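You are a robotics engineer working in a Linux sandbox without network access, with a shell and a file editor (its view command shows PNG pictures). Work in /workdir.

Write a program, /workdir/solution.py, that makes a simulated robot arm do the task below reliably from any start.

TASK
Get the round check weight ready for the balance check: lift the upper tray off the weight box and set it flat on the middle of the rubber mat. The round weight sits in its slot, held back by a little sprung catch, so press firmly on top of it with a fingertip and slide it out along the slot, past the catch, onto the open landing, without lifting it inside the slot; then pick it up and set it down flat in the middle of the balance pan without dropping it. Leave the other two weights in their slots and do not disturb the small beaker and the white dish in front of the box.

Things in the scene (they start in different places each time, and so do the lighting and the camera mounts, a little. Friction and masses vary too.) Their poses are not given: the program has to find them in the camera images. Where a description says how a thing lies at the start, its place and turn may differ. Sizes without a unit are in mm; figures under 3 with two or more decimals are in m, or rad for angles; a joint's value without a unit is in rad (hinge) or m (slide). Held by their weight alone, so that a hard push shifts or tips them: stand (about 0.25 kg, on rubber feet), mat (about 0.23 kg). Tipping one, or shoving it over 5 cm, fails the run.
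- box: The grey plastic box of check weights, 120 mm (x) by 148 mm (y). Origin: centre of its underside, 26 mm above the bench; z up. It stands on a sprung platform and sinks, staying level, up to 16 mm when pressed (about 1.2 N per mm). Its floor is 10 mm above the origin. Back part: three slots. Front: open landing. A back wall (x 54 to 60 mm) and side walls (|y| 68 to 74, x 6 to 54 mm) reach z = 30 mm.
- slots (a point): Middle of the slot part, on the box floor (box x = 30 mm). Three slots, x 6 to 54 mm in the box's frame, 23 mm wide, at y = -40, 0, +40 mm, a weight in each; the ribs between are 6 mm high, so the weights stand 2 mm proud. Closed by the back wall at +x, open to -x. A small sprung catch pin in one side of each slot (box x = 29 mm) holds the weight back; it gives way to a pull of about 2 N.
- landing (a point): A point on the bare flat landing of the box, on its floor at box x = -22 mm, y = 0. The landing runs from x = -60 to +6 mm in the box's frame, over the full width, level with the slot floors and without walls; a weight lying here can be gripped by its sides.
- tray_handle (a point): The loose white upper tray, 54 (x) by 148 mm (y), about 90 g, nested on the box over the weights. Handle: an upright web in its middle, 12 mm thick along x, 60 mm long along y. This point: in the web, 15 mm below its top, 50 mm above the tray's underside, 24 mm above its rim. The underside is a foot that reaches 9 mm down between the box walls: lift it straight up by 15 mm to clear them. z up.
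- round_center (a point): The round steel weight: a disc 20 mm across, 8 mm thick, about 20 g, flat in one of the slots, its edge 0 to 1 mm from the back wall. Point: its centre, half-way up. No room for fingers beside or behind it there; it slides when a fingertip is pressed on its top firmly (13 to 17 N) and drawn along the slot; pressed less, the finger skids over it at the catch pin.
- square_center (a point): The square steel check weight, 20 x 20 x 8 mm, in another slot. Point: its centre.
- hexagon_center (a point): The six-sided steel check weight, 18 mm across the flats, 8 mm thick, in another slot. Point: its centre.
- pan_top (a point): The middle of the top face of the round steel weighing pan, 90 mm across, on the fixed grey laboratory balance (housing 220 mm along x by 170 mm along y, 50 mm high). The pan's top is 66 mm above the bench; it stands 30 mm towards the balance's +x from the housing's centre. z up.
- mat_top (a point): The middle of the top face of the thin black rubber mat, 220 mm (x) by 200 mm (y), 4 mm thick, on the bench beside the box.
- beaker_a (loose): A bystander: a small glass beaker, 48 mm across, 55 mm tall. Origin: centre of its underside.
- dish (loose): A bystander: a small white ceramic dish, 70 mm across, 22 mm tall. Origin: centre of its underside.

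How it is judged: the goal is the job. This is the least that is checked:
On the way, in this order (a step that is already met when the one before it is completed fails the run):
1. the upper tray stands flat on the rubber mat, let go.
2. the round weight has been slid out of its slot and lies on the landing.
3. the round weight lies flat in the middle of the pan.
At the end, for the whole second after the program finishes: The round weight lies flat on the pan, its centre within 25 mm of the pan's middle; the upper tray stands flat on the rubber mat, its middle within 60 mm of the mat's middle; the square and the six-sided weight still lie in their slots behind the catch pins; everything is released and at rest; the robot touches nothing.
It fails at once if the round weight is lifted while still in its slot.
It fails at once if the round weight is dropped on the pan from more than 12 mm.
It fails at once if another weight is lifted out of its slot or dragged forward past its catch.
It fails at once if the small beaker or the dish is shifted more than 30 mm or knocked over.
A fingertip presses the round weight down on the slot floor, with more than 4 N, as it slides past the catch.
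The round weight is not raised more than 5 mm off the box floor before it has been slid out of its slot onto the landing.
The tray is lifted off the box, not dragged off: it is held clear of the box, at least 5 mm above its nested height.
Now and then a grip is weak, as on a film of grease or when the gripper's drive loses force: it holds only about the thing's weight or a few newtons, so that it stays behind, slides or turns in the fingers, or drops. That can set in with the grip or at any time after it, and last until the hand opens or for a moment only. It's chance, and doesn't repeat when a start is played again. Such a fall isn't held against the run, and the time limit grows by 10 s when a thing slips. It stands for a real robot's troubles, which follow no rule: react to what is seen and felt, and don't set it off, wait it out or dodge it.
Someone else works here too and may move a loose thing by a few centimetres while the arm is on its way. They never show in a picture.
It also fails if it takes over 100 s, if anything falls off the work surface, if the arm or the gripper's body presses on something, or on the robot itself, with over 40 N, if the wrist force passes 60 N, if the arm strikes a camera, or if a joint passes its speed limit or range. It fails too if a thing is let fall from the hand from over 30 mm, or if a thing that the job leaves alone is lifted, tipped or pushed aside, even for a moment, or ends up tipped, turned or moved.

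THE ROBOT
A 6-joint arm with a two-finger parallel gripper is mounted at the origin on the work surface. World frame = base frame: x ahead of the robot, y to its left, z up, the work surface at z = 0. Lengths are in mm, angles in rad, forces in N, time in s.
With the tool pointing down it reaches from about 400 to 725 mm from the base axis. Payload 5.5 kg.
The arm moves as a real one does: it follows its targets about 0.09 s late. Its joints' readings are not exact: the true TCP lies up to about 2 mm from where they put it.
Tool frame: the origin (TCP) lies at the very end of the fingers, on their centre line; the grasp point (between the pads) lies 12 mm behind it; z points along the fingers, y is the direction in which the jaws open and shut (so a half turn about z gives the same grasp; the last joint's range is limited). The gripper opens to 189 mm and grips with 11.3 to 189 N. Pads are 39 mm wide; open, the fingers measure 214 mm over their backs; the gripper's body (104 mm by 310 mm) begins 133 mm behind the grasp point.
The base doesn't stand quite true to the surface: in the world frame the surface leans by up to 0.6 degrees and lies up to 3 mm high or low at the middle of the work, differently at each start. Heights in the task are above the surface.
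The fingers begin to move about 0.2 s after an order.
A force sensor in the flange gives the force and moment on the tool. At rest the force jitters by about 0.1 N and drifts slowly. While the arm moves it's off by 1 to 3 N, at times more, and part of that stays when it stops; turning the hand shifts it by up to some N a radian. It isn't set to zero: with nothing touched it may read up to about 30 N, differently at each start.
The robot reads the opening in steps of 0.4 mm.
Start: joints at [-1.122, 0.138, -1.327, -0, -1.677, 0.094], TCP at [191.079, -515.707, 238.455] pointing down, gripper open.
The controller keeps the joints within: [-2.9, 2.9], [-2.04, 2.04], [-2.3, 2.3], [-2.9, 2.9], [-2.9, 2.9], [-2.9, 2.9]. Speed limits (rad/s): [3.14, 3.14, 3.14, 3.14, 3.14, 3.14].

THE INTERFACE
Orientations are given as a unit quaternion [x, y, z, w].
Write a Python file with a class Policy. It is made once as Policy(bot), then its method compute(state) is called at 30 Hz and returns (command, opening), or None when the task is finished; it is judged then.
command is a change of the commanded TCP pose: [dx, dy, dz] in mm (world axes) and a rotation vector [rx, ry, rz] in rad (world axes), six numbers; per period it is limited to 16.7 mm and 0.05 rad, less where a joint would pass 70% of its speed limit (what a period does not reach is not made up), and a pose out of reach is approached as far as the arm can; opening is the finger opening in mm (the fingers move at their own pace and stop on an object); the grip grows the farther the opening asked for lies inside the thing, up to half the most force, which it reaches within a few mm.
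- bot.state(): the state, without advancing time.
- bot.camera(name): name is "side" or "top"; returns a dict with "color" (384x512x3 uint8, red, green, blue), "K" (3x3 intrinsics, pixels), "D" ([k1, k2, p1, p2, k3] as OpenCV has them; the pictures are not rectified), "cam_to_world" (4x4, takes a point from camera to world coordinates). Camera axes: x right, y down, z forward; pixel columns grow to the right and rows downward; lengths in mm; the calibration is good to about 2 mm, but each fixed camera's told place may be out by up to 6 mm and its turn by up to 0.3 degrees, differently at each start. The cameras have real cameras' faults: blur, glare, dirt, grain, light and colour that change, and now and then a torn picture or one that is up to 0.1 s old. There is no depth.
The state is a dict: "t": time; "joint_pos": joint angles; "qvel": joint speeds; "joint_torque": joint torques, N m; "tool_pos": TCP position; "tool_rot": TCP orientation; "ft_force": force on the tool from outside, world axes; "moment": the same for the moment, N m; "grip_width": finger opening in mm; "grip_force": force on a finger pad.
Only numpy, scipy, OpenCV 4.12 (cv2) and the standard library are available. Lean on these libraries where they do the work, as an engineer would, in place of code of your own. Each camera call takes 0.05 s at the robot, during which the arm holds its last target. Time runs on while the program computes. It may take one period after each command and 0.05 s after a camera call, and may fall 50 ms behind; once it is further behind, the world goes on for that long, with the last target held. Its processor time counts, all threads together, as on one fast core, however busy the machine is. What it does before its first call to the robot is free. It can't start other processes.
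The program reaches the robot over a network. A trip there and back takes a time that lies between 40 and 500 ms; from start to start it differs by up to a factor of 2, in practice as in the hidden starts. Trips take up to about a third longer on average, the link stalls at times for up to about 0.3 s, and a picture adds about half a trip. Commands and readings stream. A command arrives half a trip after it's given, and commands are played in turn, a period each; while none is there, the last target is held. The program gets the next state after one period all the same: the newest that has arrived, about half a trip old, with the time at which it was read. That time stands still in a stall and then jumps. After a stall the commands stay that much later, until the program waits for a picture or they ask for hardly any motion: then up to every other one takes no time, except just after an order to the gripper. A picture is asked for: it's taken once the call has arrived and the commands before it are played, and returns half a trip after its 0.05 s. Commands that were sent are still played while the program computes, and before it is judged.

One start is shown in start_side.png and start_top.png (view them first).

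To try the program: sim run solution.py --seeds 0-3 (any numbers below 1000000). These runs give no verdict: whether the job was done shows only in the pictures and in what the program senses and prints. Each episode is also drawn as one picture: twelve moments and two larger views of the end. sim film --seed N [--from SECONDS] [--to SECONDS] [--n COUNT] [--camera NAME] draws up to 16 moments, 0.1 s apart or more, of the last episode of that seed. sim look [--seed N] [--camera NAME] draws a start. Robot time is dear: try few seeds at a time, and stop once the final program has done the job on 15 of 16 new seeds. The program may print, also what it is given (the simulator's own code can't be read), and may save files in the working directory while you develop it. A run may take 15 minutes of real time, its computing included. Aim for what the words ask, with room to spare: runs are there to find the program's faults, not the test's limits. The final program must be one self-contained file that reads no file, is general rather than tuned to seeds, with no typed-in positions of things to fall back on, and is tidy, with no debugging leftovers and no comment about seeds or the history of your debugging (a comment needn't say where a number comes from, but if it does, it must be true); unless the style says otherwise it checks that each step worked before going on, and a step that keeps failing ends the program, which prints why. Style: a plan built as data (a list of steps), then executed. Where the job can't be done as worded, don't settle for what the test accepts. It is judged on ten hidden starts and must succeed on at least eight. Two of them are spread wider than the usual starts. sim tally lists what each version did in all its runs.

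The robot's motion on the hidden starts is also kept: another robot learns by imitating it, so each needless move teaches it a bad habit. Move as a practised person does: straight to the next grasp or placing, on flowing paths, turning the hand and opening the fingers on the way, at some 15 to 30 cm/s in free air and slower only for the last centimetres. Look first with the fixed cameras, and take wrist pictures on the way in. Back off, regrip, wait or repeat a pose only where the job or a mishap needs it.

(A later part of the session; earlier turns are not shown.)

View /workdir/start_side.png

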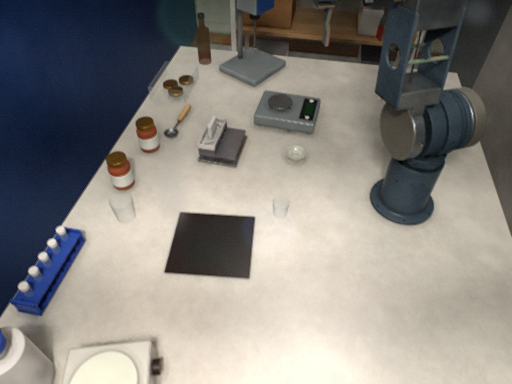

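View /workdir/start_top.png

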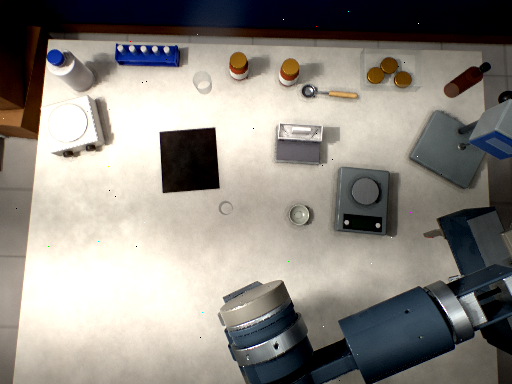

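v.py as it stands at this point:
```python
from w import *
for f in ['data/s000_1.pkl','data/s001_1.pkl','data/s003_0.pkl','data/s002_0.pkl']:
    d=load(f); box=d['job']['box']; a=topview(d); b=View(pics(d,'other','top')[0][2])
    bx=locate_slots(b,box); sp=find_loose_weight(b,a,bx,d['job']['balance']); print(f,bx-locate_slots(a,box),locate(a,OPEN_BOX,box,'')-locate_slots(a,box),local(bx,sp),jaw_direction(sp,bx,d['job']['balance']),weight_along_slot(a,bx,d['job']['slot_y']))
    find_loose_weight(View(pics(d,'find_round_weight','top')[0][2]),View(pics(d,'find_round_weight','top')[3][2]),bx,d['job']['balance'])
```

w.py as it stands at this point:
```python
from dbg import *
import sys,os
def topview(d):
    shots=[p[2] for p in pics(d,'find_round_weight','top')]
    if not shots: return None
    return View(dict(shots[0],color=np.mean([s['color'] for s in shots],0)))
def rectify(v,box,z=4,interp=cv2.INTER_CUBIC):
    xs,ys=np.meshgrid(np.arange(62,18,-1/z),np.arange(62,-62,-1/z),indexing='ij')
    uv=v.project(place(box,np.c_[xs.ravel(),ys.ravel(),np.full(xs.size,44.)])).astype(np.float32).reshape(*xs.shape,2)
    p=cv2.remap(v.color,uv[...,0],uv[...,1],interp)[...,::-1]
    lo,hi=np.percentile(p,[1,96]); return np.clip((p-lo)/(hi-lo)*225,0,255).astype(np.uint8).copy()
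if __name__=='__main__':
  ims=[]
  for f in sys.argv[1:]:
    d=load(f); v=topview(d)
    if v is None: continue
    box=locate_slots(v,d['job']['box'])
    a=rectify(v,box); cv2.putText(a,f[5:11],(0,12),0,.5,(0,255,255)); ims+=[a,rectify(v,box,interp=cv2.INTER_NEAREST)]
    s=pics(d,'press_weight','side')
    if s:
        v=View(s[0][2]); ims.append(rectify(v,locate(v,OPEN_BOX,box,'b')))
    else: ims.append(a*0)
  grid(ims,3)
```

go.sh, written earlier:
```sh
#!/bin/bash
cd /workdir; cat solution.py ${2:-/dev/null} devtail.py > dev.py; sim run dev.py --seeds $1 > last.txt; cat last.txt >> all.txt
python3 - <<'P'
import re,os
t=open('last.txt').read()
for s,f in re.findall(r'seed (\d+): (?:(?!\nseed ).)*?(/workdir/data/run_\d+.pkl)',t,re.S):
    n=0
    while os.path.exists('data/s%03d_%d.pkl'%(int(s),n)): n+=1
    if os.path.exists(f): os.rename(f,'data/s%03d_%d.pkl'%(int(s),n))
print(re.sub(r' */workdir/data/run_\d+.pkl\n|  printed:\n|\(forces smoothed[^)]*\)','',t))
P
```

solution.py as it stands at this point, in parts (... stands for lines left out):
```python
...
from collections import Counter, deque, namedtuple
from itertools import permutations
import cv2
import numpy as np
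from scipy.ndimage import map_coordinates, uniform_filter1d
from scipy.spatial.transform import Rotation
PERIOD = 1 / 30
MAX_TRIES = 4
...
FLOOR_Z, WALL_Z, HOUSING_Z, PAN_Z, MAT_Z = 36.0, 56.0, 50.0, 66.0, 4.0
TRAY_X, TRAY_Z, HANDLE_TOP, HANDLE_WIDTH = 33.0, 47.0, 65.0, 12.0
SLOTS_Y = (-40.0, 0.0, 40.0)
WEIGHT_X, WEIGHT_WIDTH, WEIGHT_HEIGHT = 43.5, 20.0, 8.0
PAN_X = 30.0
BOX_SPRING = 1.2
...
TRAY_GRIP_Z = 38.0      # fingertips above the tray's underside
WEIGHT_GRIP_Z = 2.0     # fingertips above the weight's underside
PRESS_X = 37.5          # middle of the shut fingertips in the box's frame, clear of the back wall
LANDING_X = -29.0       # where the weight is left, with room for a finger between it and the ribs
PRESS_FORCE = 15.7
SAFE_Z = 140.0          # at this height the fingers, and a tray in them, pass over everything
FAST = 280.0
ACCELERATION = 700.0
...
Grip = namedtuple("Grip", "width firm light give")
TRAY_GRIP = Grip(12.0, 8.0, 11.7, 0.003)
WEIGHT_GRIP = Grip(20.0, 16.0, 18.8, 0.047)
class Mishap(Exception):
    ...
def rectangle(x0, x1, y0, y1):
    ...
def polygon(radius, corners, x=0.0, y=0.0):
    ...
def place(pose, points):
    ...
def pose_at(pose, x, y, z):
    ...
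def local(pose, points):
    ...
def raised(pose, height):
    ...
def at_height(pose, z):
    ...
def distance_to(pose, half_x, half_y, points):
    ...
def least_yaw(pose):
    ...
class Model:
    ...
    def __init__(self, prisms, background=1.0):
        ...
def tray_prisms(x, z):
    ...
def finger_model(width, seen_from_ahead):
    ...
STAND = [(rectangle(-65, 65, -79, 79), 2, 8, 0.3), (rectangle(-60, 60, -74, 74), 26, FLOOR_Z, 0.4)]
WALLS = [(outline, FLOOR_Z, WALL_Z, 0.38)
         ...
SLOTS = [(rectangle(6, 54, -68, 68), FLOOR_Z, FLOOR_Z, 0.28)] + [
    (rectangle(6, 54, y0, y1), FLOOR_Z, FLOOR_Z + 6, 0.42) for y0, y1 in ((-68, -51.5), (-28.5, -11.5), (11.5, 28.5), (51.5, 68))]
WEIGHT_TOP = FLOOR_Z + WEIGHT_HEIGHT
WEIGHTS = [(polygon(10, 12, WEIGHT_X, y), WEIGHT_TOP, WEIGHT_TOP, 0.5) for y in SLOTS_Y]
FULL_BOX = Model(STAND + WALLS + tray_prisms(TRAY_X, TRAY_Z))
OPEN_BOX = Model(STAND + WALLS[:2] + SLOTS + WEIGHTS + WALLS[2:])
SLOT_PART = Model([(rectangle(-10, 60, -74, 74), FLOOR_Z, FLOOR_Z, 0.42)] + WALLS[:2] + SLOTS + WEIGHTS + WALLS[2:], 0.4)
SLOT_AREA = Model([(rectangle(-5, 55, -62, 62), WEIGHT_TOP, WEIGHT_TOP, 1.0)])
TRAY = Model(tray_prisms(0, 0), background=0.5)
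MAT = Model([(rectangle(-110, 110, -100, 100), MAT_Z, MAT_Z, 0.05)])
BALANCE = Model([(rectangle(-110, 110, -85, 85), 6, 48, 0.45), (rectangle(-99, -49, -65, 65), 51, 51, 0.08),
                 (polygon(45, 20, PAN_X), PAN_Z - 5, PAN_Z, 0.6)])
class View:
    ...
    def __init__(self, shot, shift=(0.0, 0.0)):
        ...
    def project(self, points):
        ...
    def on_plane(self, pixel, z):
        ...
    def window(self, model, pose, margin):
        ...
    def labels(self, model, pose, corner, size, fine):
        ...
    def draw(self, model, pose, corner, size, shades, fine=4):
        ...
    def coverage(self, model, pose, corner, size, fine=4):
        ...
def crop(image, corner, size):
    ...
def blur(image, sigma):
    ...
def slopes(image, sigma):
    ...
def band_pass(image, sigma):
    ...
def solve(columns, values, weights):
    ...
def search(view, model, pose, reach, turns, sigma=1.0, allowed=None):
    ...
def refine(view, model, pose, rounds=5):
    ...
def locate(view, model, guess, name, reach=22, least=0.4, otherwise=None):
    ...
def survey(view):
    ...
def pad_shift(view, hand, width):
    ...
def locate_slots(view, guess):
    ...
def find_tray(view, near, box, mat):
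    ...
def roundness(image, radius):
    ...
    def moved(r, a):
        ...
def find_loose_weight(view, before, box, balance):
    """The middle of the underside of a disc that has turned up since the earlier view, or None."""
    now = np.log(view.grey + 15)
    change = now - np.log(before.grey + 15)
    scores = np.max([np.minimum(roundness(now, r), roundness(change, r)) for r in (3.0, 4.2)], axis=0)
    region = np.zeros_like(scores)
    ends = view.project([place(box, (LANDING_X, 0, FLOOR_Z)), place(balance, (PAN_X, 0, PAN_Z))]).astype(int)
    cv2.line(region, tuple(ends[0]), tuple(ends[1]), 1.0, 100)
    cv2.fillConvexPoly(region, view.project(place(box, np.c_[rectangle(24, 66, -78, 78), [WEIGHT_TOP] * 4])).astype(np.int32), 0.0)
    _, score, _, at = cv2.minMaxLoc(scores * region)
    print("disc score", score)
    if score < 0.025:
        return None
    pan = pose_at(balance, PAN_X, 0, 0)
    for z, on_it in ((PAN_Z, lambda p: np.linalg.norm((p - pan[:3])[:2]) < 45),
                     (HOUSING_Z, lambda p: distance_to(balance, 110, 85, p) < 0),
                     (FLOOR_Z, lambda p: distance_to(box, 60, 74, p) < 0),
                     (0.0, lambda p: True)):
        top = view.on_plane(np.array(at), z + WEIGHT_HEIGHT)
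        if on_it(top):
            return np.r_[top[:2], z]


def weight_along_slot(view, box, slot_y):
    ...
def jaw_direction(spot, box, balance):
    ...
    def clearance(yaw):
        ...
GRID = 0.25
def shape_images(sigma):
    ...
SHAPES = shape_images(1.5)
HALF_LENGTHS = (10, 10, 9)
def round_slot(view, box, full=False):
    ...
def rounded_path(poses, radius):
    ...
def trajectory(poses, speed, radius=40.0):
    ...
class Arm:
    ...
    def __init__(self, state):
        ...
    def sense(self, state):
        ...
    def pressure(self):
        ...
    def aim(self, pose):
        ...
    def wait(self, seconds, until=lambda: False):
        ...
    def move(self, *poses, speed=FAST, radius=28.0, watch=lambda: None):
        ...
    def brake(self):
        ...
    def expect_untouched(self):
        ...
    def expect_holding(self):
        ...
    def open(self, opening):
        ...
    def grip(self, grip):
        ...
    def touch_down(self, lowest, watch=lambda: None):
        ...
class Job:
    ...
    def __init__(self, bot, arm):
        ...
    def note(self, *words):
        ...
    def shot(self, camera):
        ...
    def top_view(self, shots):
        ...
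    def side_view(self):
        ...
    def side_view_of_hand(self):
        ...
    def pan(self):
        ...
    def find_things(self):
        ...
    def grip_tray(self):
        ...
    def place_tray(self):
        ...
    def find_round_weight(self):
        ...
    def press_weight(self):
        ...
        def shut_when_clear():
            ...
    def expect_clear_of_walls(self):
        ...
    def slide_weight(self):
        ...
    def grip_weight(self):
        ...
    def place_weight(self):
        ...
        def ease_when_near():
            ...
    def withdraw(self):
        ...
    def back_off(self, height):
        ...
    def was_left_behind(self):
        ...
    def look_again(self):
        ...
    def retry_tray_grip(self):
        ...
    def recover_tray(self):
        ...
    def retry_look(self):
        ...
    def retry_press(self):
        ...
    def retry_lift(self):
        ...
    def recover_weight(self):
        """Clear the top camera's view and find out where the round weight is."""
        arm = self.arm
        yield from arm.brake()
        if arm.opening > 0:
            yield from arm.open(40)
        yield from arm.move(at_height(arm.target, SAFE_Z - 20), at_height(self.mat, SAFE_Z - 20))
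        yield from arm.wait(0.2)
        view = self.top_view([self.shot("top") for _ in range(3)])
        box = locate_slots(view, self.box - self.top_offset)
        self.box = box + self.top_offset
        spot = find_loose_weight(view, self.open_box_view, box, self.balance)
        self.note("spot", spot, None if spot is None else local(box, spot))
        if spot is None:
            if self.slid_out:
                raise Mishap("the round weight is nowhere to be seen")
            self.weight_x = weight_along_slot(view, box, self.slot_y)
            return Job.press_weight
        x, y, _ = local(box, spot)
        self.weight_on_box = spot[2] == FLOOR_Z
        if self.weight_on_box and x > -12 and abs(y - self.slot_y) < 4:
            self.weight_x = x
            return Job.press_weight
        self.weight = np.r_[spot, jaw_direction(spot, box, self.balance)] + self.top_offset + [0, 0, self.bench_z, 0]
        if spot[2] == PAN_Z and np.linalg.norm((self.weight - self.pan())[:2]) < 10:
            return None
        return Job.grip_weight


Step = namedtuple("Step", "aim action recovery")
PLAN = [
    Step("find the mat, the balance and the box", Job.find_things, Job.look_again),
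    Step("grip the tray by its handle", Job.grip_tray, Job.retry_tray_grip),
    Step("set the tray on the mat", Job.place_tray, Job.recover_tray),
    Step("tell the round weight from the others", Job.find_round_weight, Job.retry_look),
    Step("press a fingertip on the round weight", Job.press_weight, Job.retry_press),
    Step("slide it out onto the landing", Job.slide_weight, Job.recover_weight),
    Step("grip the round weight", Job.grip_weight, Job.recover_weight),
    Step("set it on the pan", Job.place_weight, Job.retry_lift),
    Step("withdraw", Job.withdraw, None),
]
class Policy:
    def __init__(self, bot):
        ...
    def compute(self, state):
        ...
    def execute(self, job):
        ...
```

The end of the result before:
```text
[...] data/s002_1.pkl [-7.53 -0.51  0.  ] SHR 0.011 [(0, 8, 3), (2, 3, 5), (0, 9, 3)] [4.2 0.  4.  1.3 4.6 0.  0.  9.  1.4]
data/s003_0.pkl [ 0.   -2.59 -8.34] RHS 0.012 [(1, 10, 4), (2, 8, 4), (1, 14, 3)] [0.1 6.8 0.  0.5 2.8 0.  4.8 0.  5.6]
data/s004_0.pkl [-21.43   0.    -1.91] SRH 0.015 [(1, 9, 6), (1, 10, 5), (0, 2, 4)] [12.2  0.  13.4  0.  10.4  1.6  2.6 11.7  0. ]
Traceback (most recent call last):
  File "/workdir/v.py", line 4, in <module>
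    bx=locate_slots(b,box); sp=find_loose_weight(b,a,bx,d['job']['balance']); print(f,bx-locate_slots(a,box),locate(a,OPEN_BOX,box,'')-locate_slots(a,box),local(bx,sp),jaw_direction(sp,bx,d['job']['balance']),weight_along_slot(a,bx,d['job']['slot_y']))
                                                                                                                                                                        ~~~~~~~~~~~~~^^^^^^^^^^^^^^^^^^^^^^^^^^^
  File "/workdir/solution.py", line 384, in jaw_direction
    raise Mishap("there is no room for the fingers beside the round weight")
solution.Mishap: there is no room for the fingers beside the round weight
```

```bash
cd /workdir; python3 - <<'E'
s=open('solution.py').read()
s=s.replace('''    _, score, _, at = cv2.minMaxLoc(scores * region)
''','''    broad = blur(change, 4)
    region[np.abs(broad - np.median(broad)) > 0.7] = 0
    away = np.sign(local(box, balance[:3])[1]) * -1
    cv2.fillConvexPoly(region, view.project(place(box, np.c_[rectangle(-400, 400, 90 * away, 400 * away), np.zeros(4)])).astype(np.int32), 0.0)
    _, score, _, at = cv2.minMaxLoc(scores * region)
''').replace("if score < 0.025:","if score < 0.05:")
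s=s.replace("at_height(arm.target, SAFE_Z - 20), at_height(self.mat, SAFE_Z - 20)","at_height(arm.target, 100), at_height(self.mat, 100)")
open('solution.py','w').write(s)
E
python3 v.py 2>&1 | head -8; ./go.sh 5-12
```

```text
disc score 0.44757598638534546
data/s000_1.pkl [-0.73 -0.17  0.   -0.  ] [-0.22 -0.22 -0.   -0.01] [-31.36  37.84  36.  ] 1.0324647583970399 43.5
disc score 0.014309771358966827
disc score 0.25111693143844604
data/s001_1.pkl [-0.72 -0.12  0.   -0.  ] [ 0.67 -0.62  0.    0.  ] [-37.54  -0.07  36.  ] 0.31375209545513527 43.5
disc score 0.012563393451273441
disc score 0.2398950308561325
data/s003_0.pkl [-0.89  0.41  0.   -0.  ] [-2.34 -6.29 -0.    0.  ] [-36.7   -1.79  36.  ] 0.06785796068558914 30.0
seed 5: ran (27.68 s, 0.46 s of it while the program computed)
  peaks : {'wrist_N': 23.18, 'joint_speed': 0.27}
    tray down 2.5200126585815568 11.428902000188828
    slot 0 [  0.   -13.01  -2.09] [-0.51  6.32  0.   -0.  ]
    box [517.68  94.36   0.    -0.16] [-0.7   0.18 -0.    0.  ]
    top 2.2491975369658874 13.035766754646065
    slid 15.8069523685743 -0.11837679975070958
    width 18.746357325694888
    Could not set it on the pan: it slipped from the fingers.
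    disc score 0.11484982073307037
    spot [466.47 152.01   0.  ] [-60.55  55.19   0.  ]
    Giving up: there is no room for the fingers beside the round weight.
seed 6: ran (25.19 s, 0.38 s of it while the program computed)
  peaks : {'wrist_N': 21.09, 'joint_speed': 0.24}
    tray down 0.12059846576337208 14.236335754394531
    slot 2 [-12.18  -1.81   0.  ] [-1.31  4.61  0.    0.  ]
    box [544.62 -31.16   0.    -0.1 ] [ 0.53 -0.51  0.    0.  ]
    top 4.247573451811853 13.030206987968995
    slid 16.42653617542237 0.14922991097103297
    width 20.523784351944922
    weight down 0.3804408747399748 11.509193256497383
    Done: the tray is on the mat and the round weight on the pan.
seed 7: ran (25.56 s, 0.28 s of it while the program computed)
  peaks : {'wrist_N': 20.41, 'joint_speed': 0.25}
    tray down -2.791019100575852 11.551802158355713
    slot 0 [  0.   -10.34  -8.74] [-1.41  1.79  0.   -0.01]
    box [596.42  83.62   0.    -0.21] [-1.61  1.15  0.    0.02]
    top 4.781605647362838 13.242911306588212
    slid 15.834728479385376 0.4739232217812985
    width 20.263863510578872
    weight down 2.3455552664662918 10.435924110934138
    Done: the tray is on the mat and the round weight on the pan.
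seed 8: ran (22.36 s, 0.27 s of it while the program computed)
  peaks : {'wrist_N': 25.73, 'joint_speed': 0.22}; upsets: ['mat was moved 16 mm at 7.0 s']
    tray down 0.39488768352551773 13.124561458826065
    slot 2 [-21.95  -1.28   0.  ] [-0.19  8.95  0.   -0.01]
    box [493.59   1.11   0.     0.19] [-2.25 12.37  0.    0.05]
    Could not press a fingertip on the round weight: the fingertip came down on the box's wall.
    box [491.34  13.48   0.     0.24] [-1.59 -1.74 -0.   -0.  ]
    Could not press a fingertip on the round weight: the fingertip came down on the box's wall.
    box [489.76  11.74   0.     0.24] [  4.52 -22.61   0.    -0.  ]
    Could not press a fingertip on the round weight: the fingertip came down on the box's wall.
    box [494.28 -10.87   0.     0.24] [-2.63  7.96  0.   -0.  ]
    Could not press a fingertip on the round weight: the fingertip came down on the box's wall.
    Giving up: this step failed 4 times.
seed 9: ran (34.28 s, 0.72 s of it while the program computed)
  peaks : {'wrist_N': 21.0, 'joint_speed': 0.23}; upsets: ['mat was moved 22 mm at 6.5 s']
    tray down -0.4383146628045793 14.324822723865509
    slot 0 [  0.    -1.7  -15.85] [-4.78  0.63  0.   -0.  ]
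    box [469.44 -92.93   0.     0.2 ] [-0.82  4.05 -0.   -0.01]
    top 2.2961810041120785 13.184709414662255
    slid 16.08854822058497 -0.07754330567614895
    Could not grip the round weight: the fingers met 18.1 mm where 20 mm were expected.
    disc score 0.26100602746009827
    spot [ 449.56 -136.03   36.  ] [-31.83 -36.8   36.  ]
    width 18.88343873232344
    Could not set it on the pan: it slipped from the fingers.
    disc score 0.17027035355567932
    spot [ 469.18 -326.13   66.  ] [ -51.67 -226.23   66.  ]
    Done: the tray is on the mat and the round weight on the pan.
seed 10: ran (27.62 s, 0.53 s of it while the program computed)
  peaks : {'wrist_N': 21.92, 'joint_speed': 0.25}
    tray down 2.1725680512229033 13.263127505779266
    slot 1 [-11.89   0.    -0.6 ] [ 3.55 -0.42  0.    0.  ]
    box [612.97 -37.8    0.    -0.24] [-0.43  2.92  0.    0.  ]
    top 2.8253879019869714 13.223450263187058
    slid 16.16889661961629 0.3759151725836564
    width 18.841063997520966
    Could not set it on the pan: it slipped from the fingers.
    disc score 0.2297786921262741
    spot [ 499.52 -305.69   66.  ] [ -41.01 -287.25   66.  ]
    Done: the tray is on the mat and the round weight on the pan.
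seed 11: ran (29.91 s, 1.42 s of it while the program computed)
  peaks : {'wrist_N': 20.39, 'joint_speed': 0.27}
    Could not find the mat, the balance and the box: the box is not to be seen (match 0.32).
    Could not find the mat, the balance and the box: the box is not to be seen (match 0.29).
    Could not find the mat, the balance and the box: the box is not to be seen (match 0.33).
    tray down 0.6637316792480163 11.439346969127655
    slot 2 [ -3.08 -14.13   0.  ] [ 6.06  3.72  0.   -0.01]
    box [573.19   4.27   0.    -0.36] [0.5  0.12 0.   0.02]
    top 0.6076668919643069 13.080287839307587
    slid 15.700731079038777 0.04205104614674659
    width 18.689849343447882
    Could not set it on the pan: it slipped from the fingers.
    disc score 0.11022424697875977
    spot [478.71 271.33  66.  ] [-171.32  227.61   66.  ]
    Done: the tray is on the mat and the round weight on the pan.
seed 12: ran (8.1 s, 0.22 s of it while the program computed)
  peaks : {'wrist_N': 7.5, 'joint_speed': 0.26}
    Could not grip the tray by its handle: the box is not to be seen (match 0.37).
    Could not grip the tray by its handle: the box is not to be seen (match 0.38).
    Could not grip the tray by its handle: the box is not to be seen (match 0.38).
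    Could not grip the tray by its handle: the box is not to be seen (match 0.38).
    Giving up: this step failed 4 times.
seed 5 drawn, picture: /workdir/pics/film_22_5.png
seed 6 drawn, picture: /workdir/pics/film_22_6.png
seed 7 drawn, picture: /workdir/pics/film_22_7.png
seed 8 drawn, picture: /workdir/pics/film_22_8.png
seed 9 drawn, picture: /workdir/pics/film_22_9.png
seed 10 drawn, picture: /workdir/pics/film_22_10.png
seed 11 drawn, picture: /workdir/pics/film_22_11.png
seed 12 drawn, picture: /workdir/pics/film_22_12.png
8 run
```

```bash
cd /workdir; python3 w.py data/s005_1.pkl data/s00[6-9]_0.pkl data/s01[01]_0.pkl data/s003_0.pkl; cp pics/a.png pics/b.png; cat > v.py <<'E'
from w import *
ims=[]
for f,L in [('data/s008_0.pkl',[('grip_tray',0,FULL_BOX),('press_weight',0,OPEN_BOX),('press_weight',2,OPEN_BOX)]),('data/s012_0.pkl',[('grip_tray',0,FULL_BOX)]),('data/s011_0.pkl',[('grip_tray',0,FULL_BOX),('press_weight',0,OPEN_BOX)])]:
    d=load(f); box=d['job']['box']
    v=View(pics(d,'find_things','top')[0][2]); b=locate(v,FULL_BOX,box,'',least=0);print(b); ims.append(overlay(v,FULL_BOX,b,6,42))
    for tag,i,m in L:
        p=pics(d,tag,'side')[i]; sh=pad_shift(View(p[2]),hp(p[3]),p[3]['grip_width']); v=View(p[2],sh if sh is not None else 0)
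        b=locate(v,m,box,'',least=0); print(b,sh); ims.append(overlay(v,m,b,6,42))
grid(ims,3)
E
python3 v.py
```

View /workdir/pics/b.png

View /workdir/pics/a.png

```text
[494.52  -6.78   0.     0.2 ]
[493.99   0.8    0.     0.21] [ 1.06 -3.56]
[496.1    1.94   0.     0.18] [ 0.94 -3.81]
[492.25  -1.9    0.     0.23] [ 1.06 -3.31]
[596.26 170.8    0.    -0.22]
[585.84 156.34   0.    -0.23] [-2.44 -1.31]
[632.93 -15.41   0.    -0.32]
[572.81   3.81   0.    -0.35] [-3.19 -1.69]
[574.12   4.76   0.    -0.33] [-2.94 -1.81]
```

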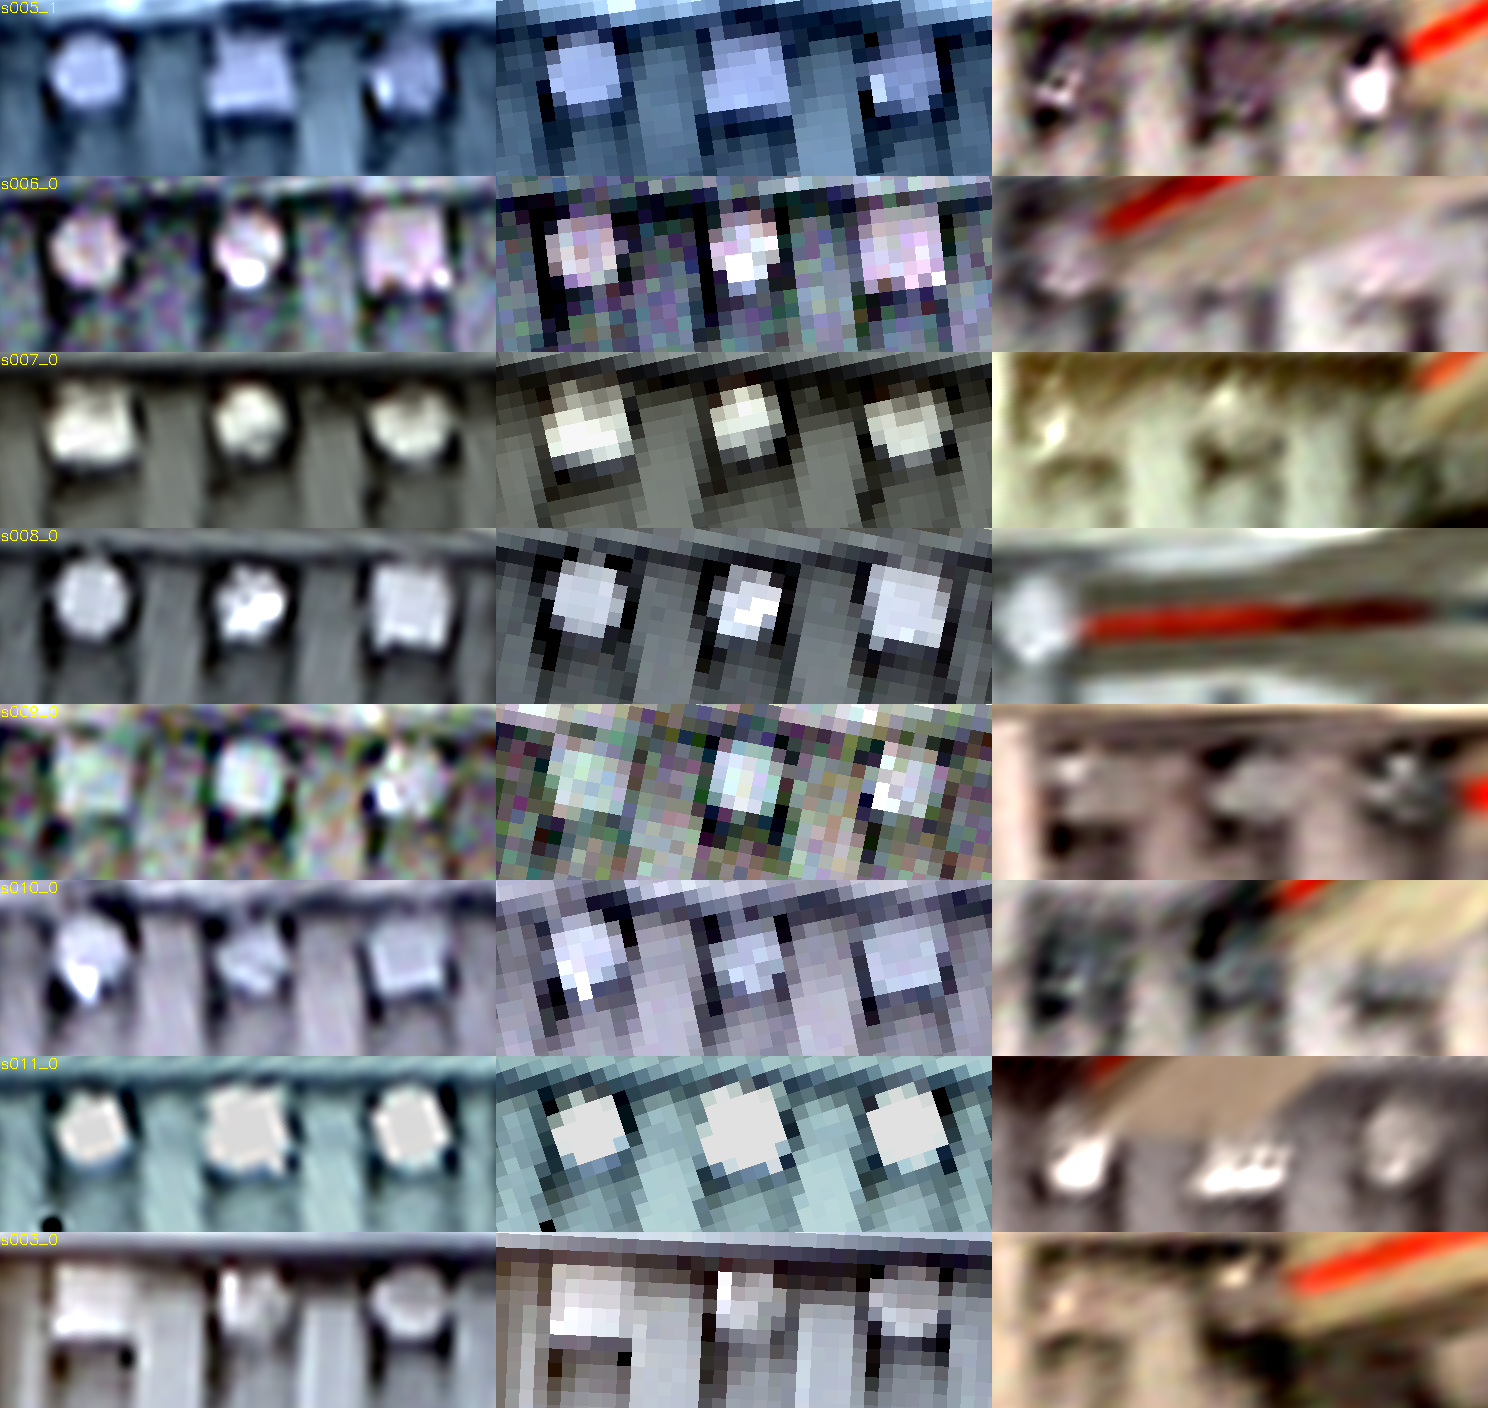

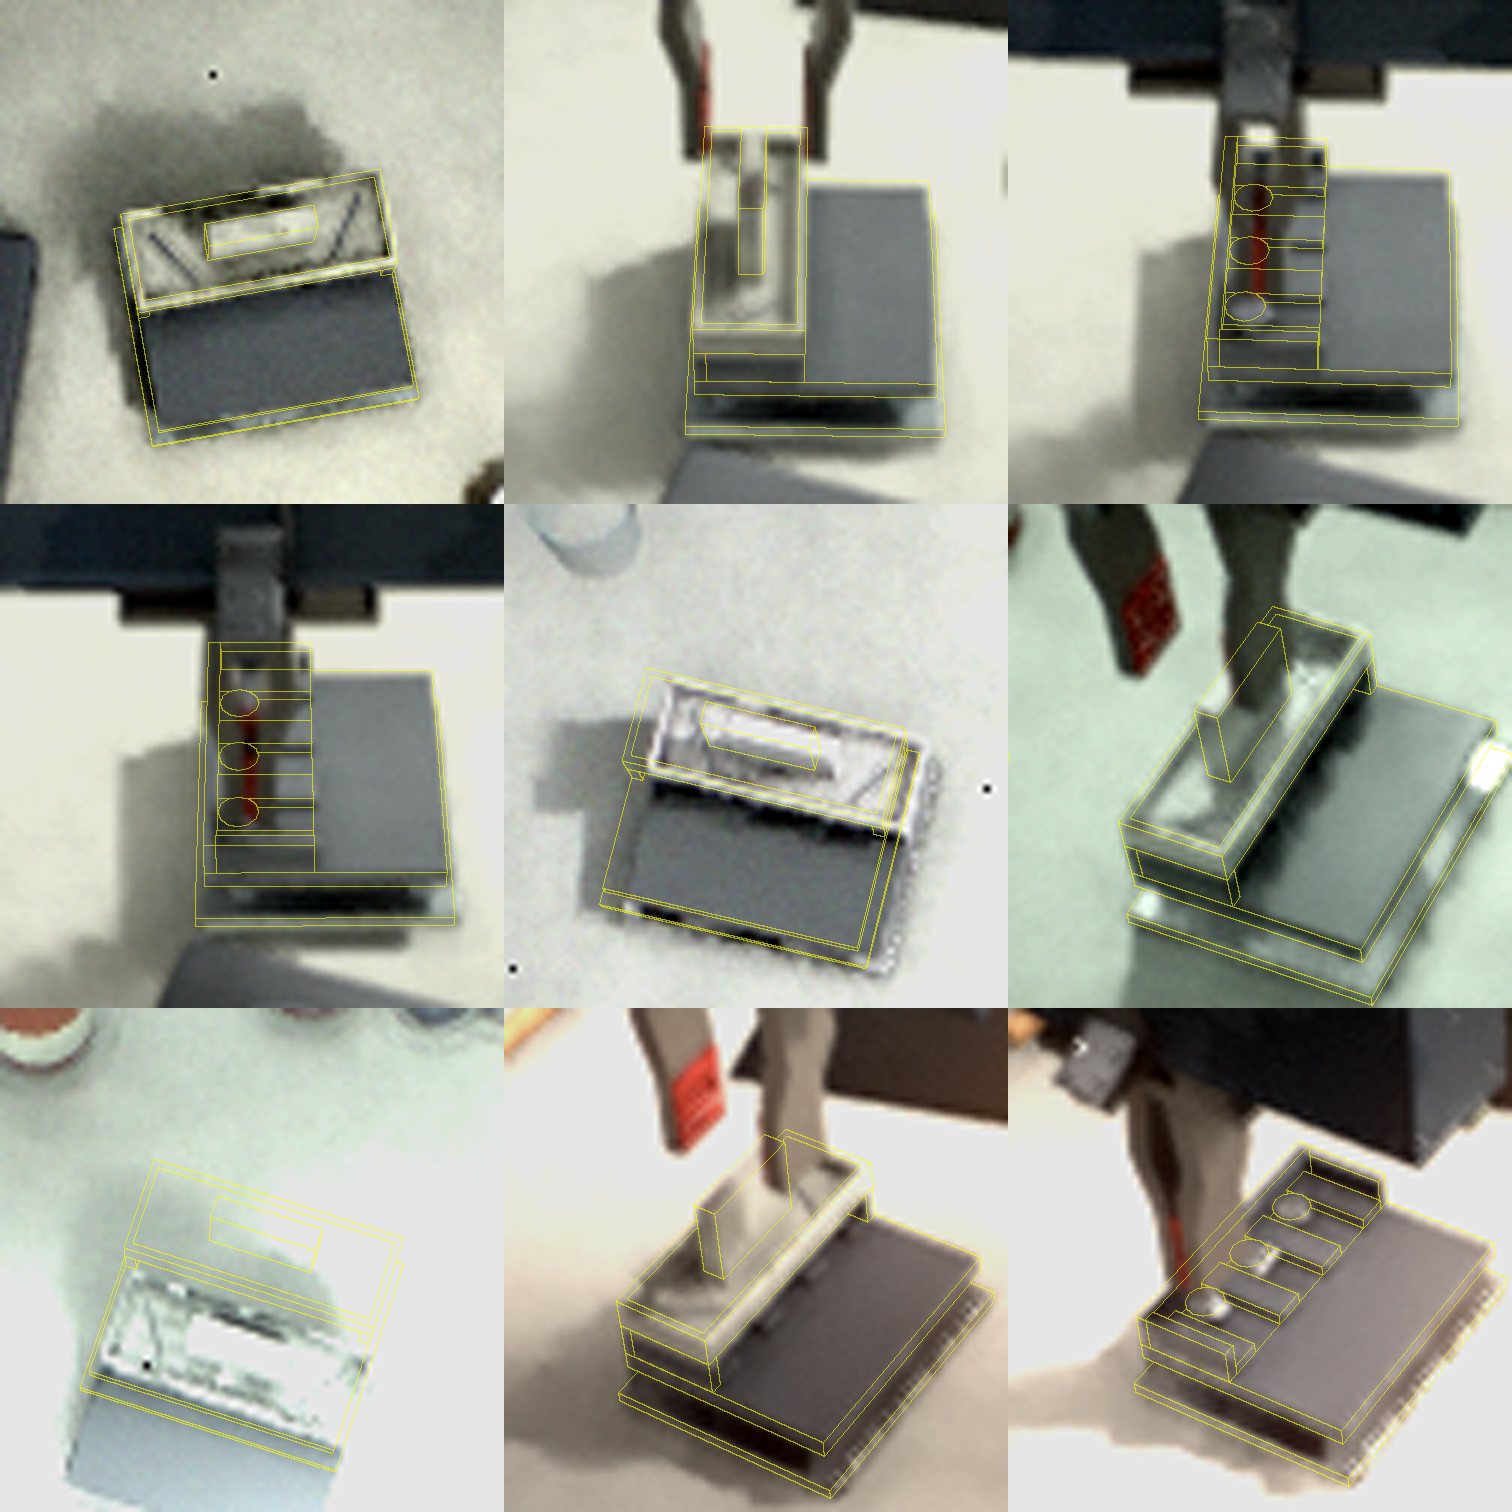

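```bash
cd /workdir; sim tally | tail -5; cat > lab.py <<'E'
LAB={0:'HSR',1:'SRH',2:'SHR',3:'RHS',4:'SRH',5:'HSR',6:'SHR',7:'RHS',8:'SHR',9:'HRS',10:'SHR',11:'RSH'}
E
cat > v.py <<'E'
from w import *
from lab import LAB
ims={'R':np.full((900,950,3),255,np.uint8),'H':np.full((900,950,3),255,np.uint8)}
rng=np.random.default_rng(1)
for f in sorted(glob.glob('data/s*.pkl')):
    d=load(f); J=d['job']
    if 'slot_y' not in J or not any(l[2]==16 for l in d['log']): continue
    k=LAB[int(f[6:9])][SLOTS_Y.index(J['slot_y'])]
    if k=='S': continue
    box=J['box']; L=[l[0] for l in d['log']]
    i=[j for j,s in enumerate(L) if s['grip_width']<1 and s['grip_force']>6.4][0]
    M0=np.mean([s['moment'] for s in L[i-32:i-22]],0); x0=local(box,L[i]['tool_pos'])[0]
    S=L[i:i+55]; x=np.array([x0-local(box,s['tool_pos'])[0] for s in S]); M=local(np.r_[0,0,0,box[3]],np.array([s['moment']-M0 for s in S])); N=np.array([2*s['grip_force'] for s in S])
    c=tuple(int(t) for t in rng.integers(0,200,3))
    for y in (440+(M[:,1]/N*16+1.2)*400,720-M[:,0]*200):
        y=y if y.mean()>550 else y-100
        cv2.polylines(ims[k],[np.c_[50+x*22,y].astype(np.int32)],False,c,2,cv2.LINE_AA)
    cv2.putText(ims[k],f[5:11],(800,20+15*int(f[6:9])),0,.5,c)
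for im in ims.values():
    for x in range(0,41,5): cv2.line(im,(50+x*22,0),(50+x*22,900),(220,220,220))
grid(list(ims.values()),2)
E
python3 v.py
```

View /workdir/pics/a.png

```text
version 2, ex.py: 3 runs, on seeds 0-2; peak wrist force 15 N, highest fall 0 mm, largest shift of a thing to be left alone 0 mm
version 3, dev.py: 3 runs, on seeds 0-2; peak wrist force 18 N, highest fall 0 mm, largest shift of a thing to be left alone 0 mm
version 4, dev.py: 6 runs, on seeds 0-5; peak wrist force 33 N, highest fall 0 mm, largest shift of a thing to be left alone 0 mm
version 5, dev.py: 8 runs, on seeds 5-12; peak wrist force 26 N, highest fall 10 mm, largest shift of a thing to be left alone 0 mm
The program as it stands hasn't run.
```

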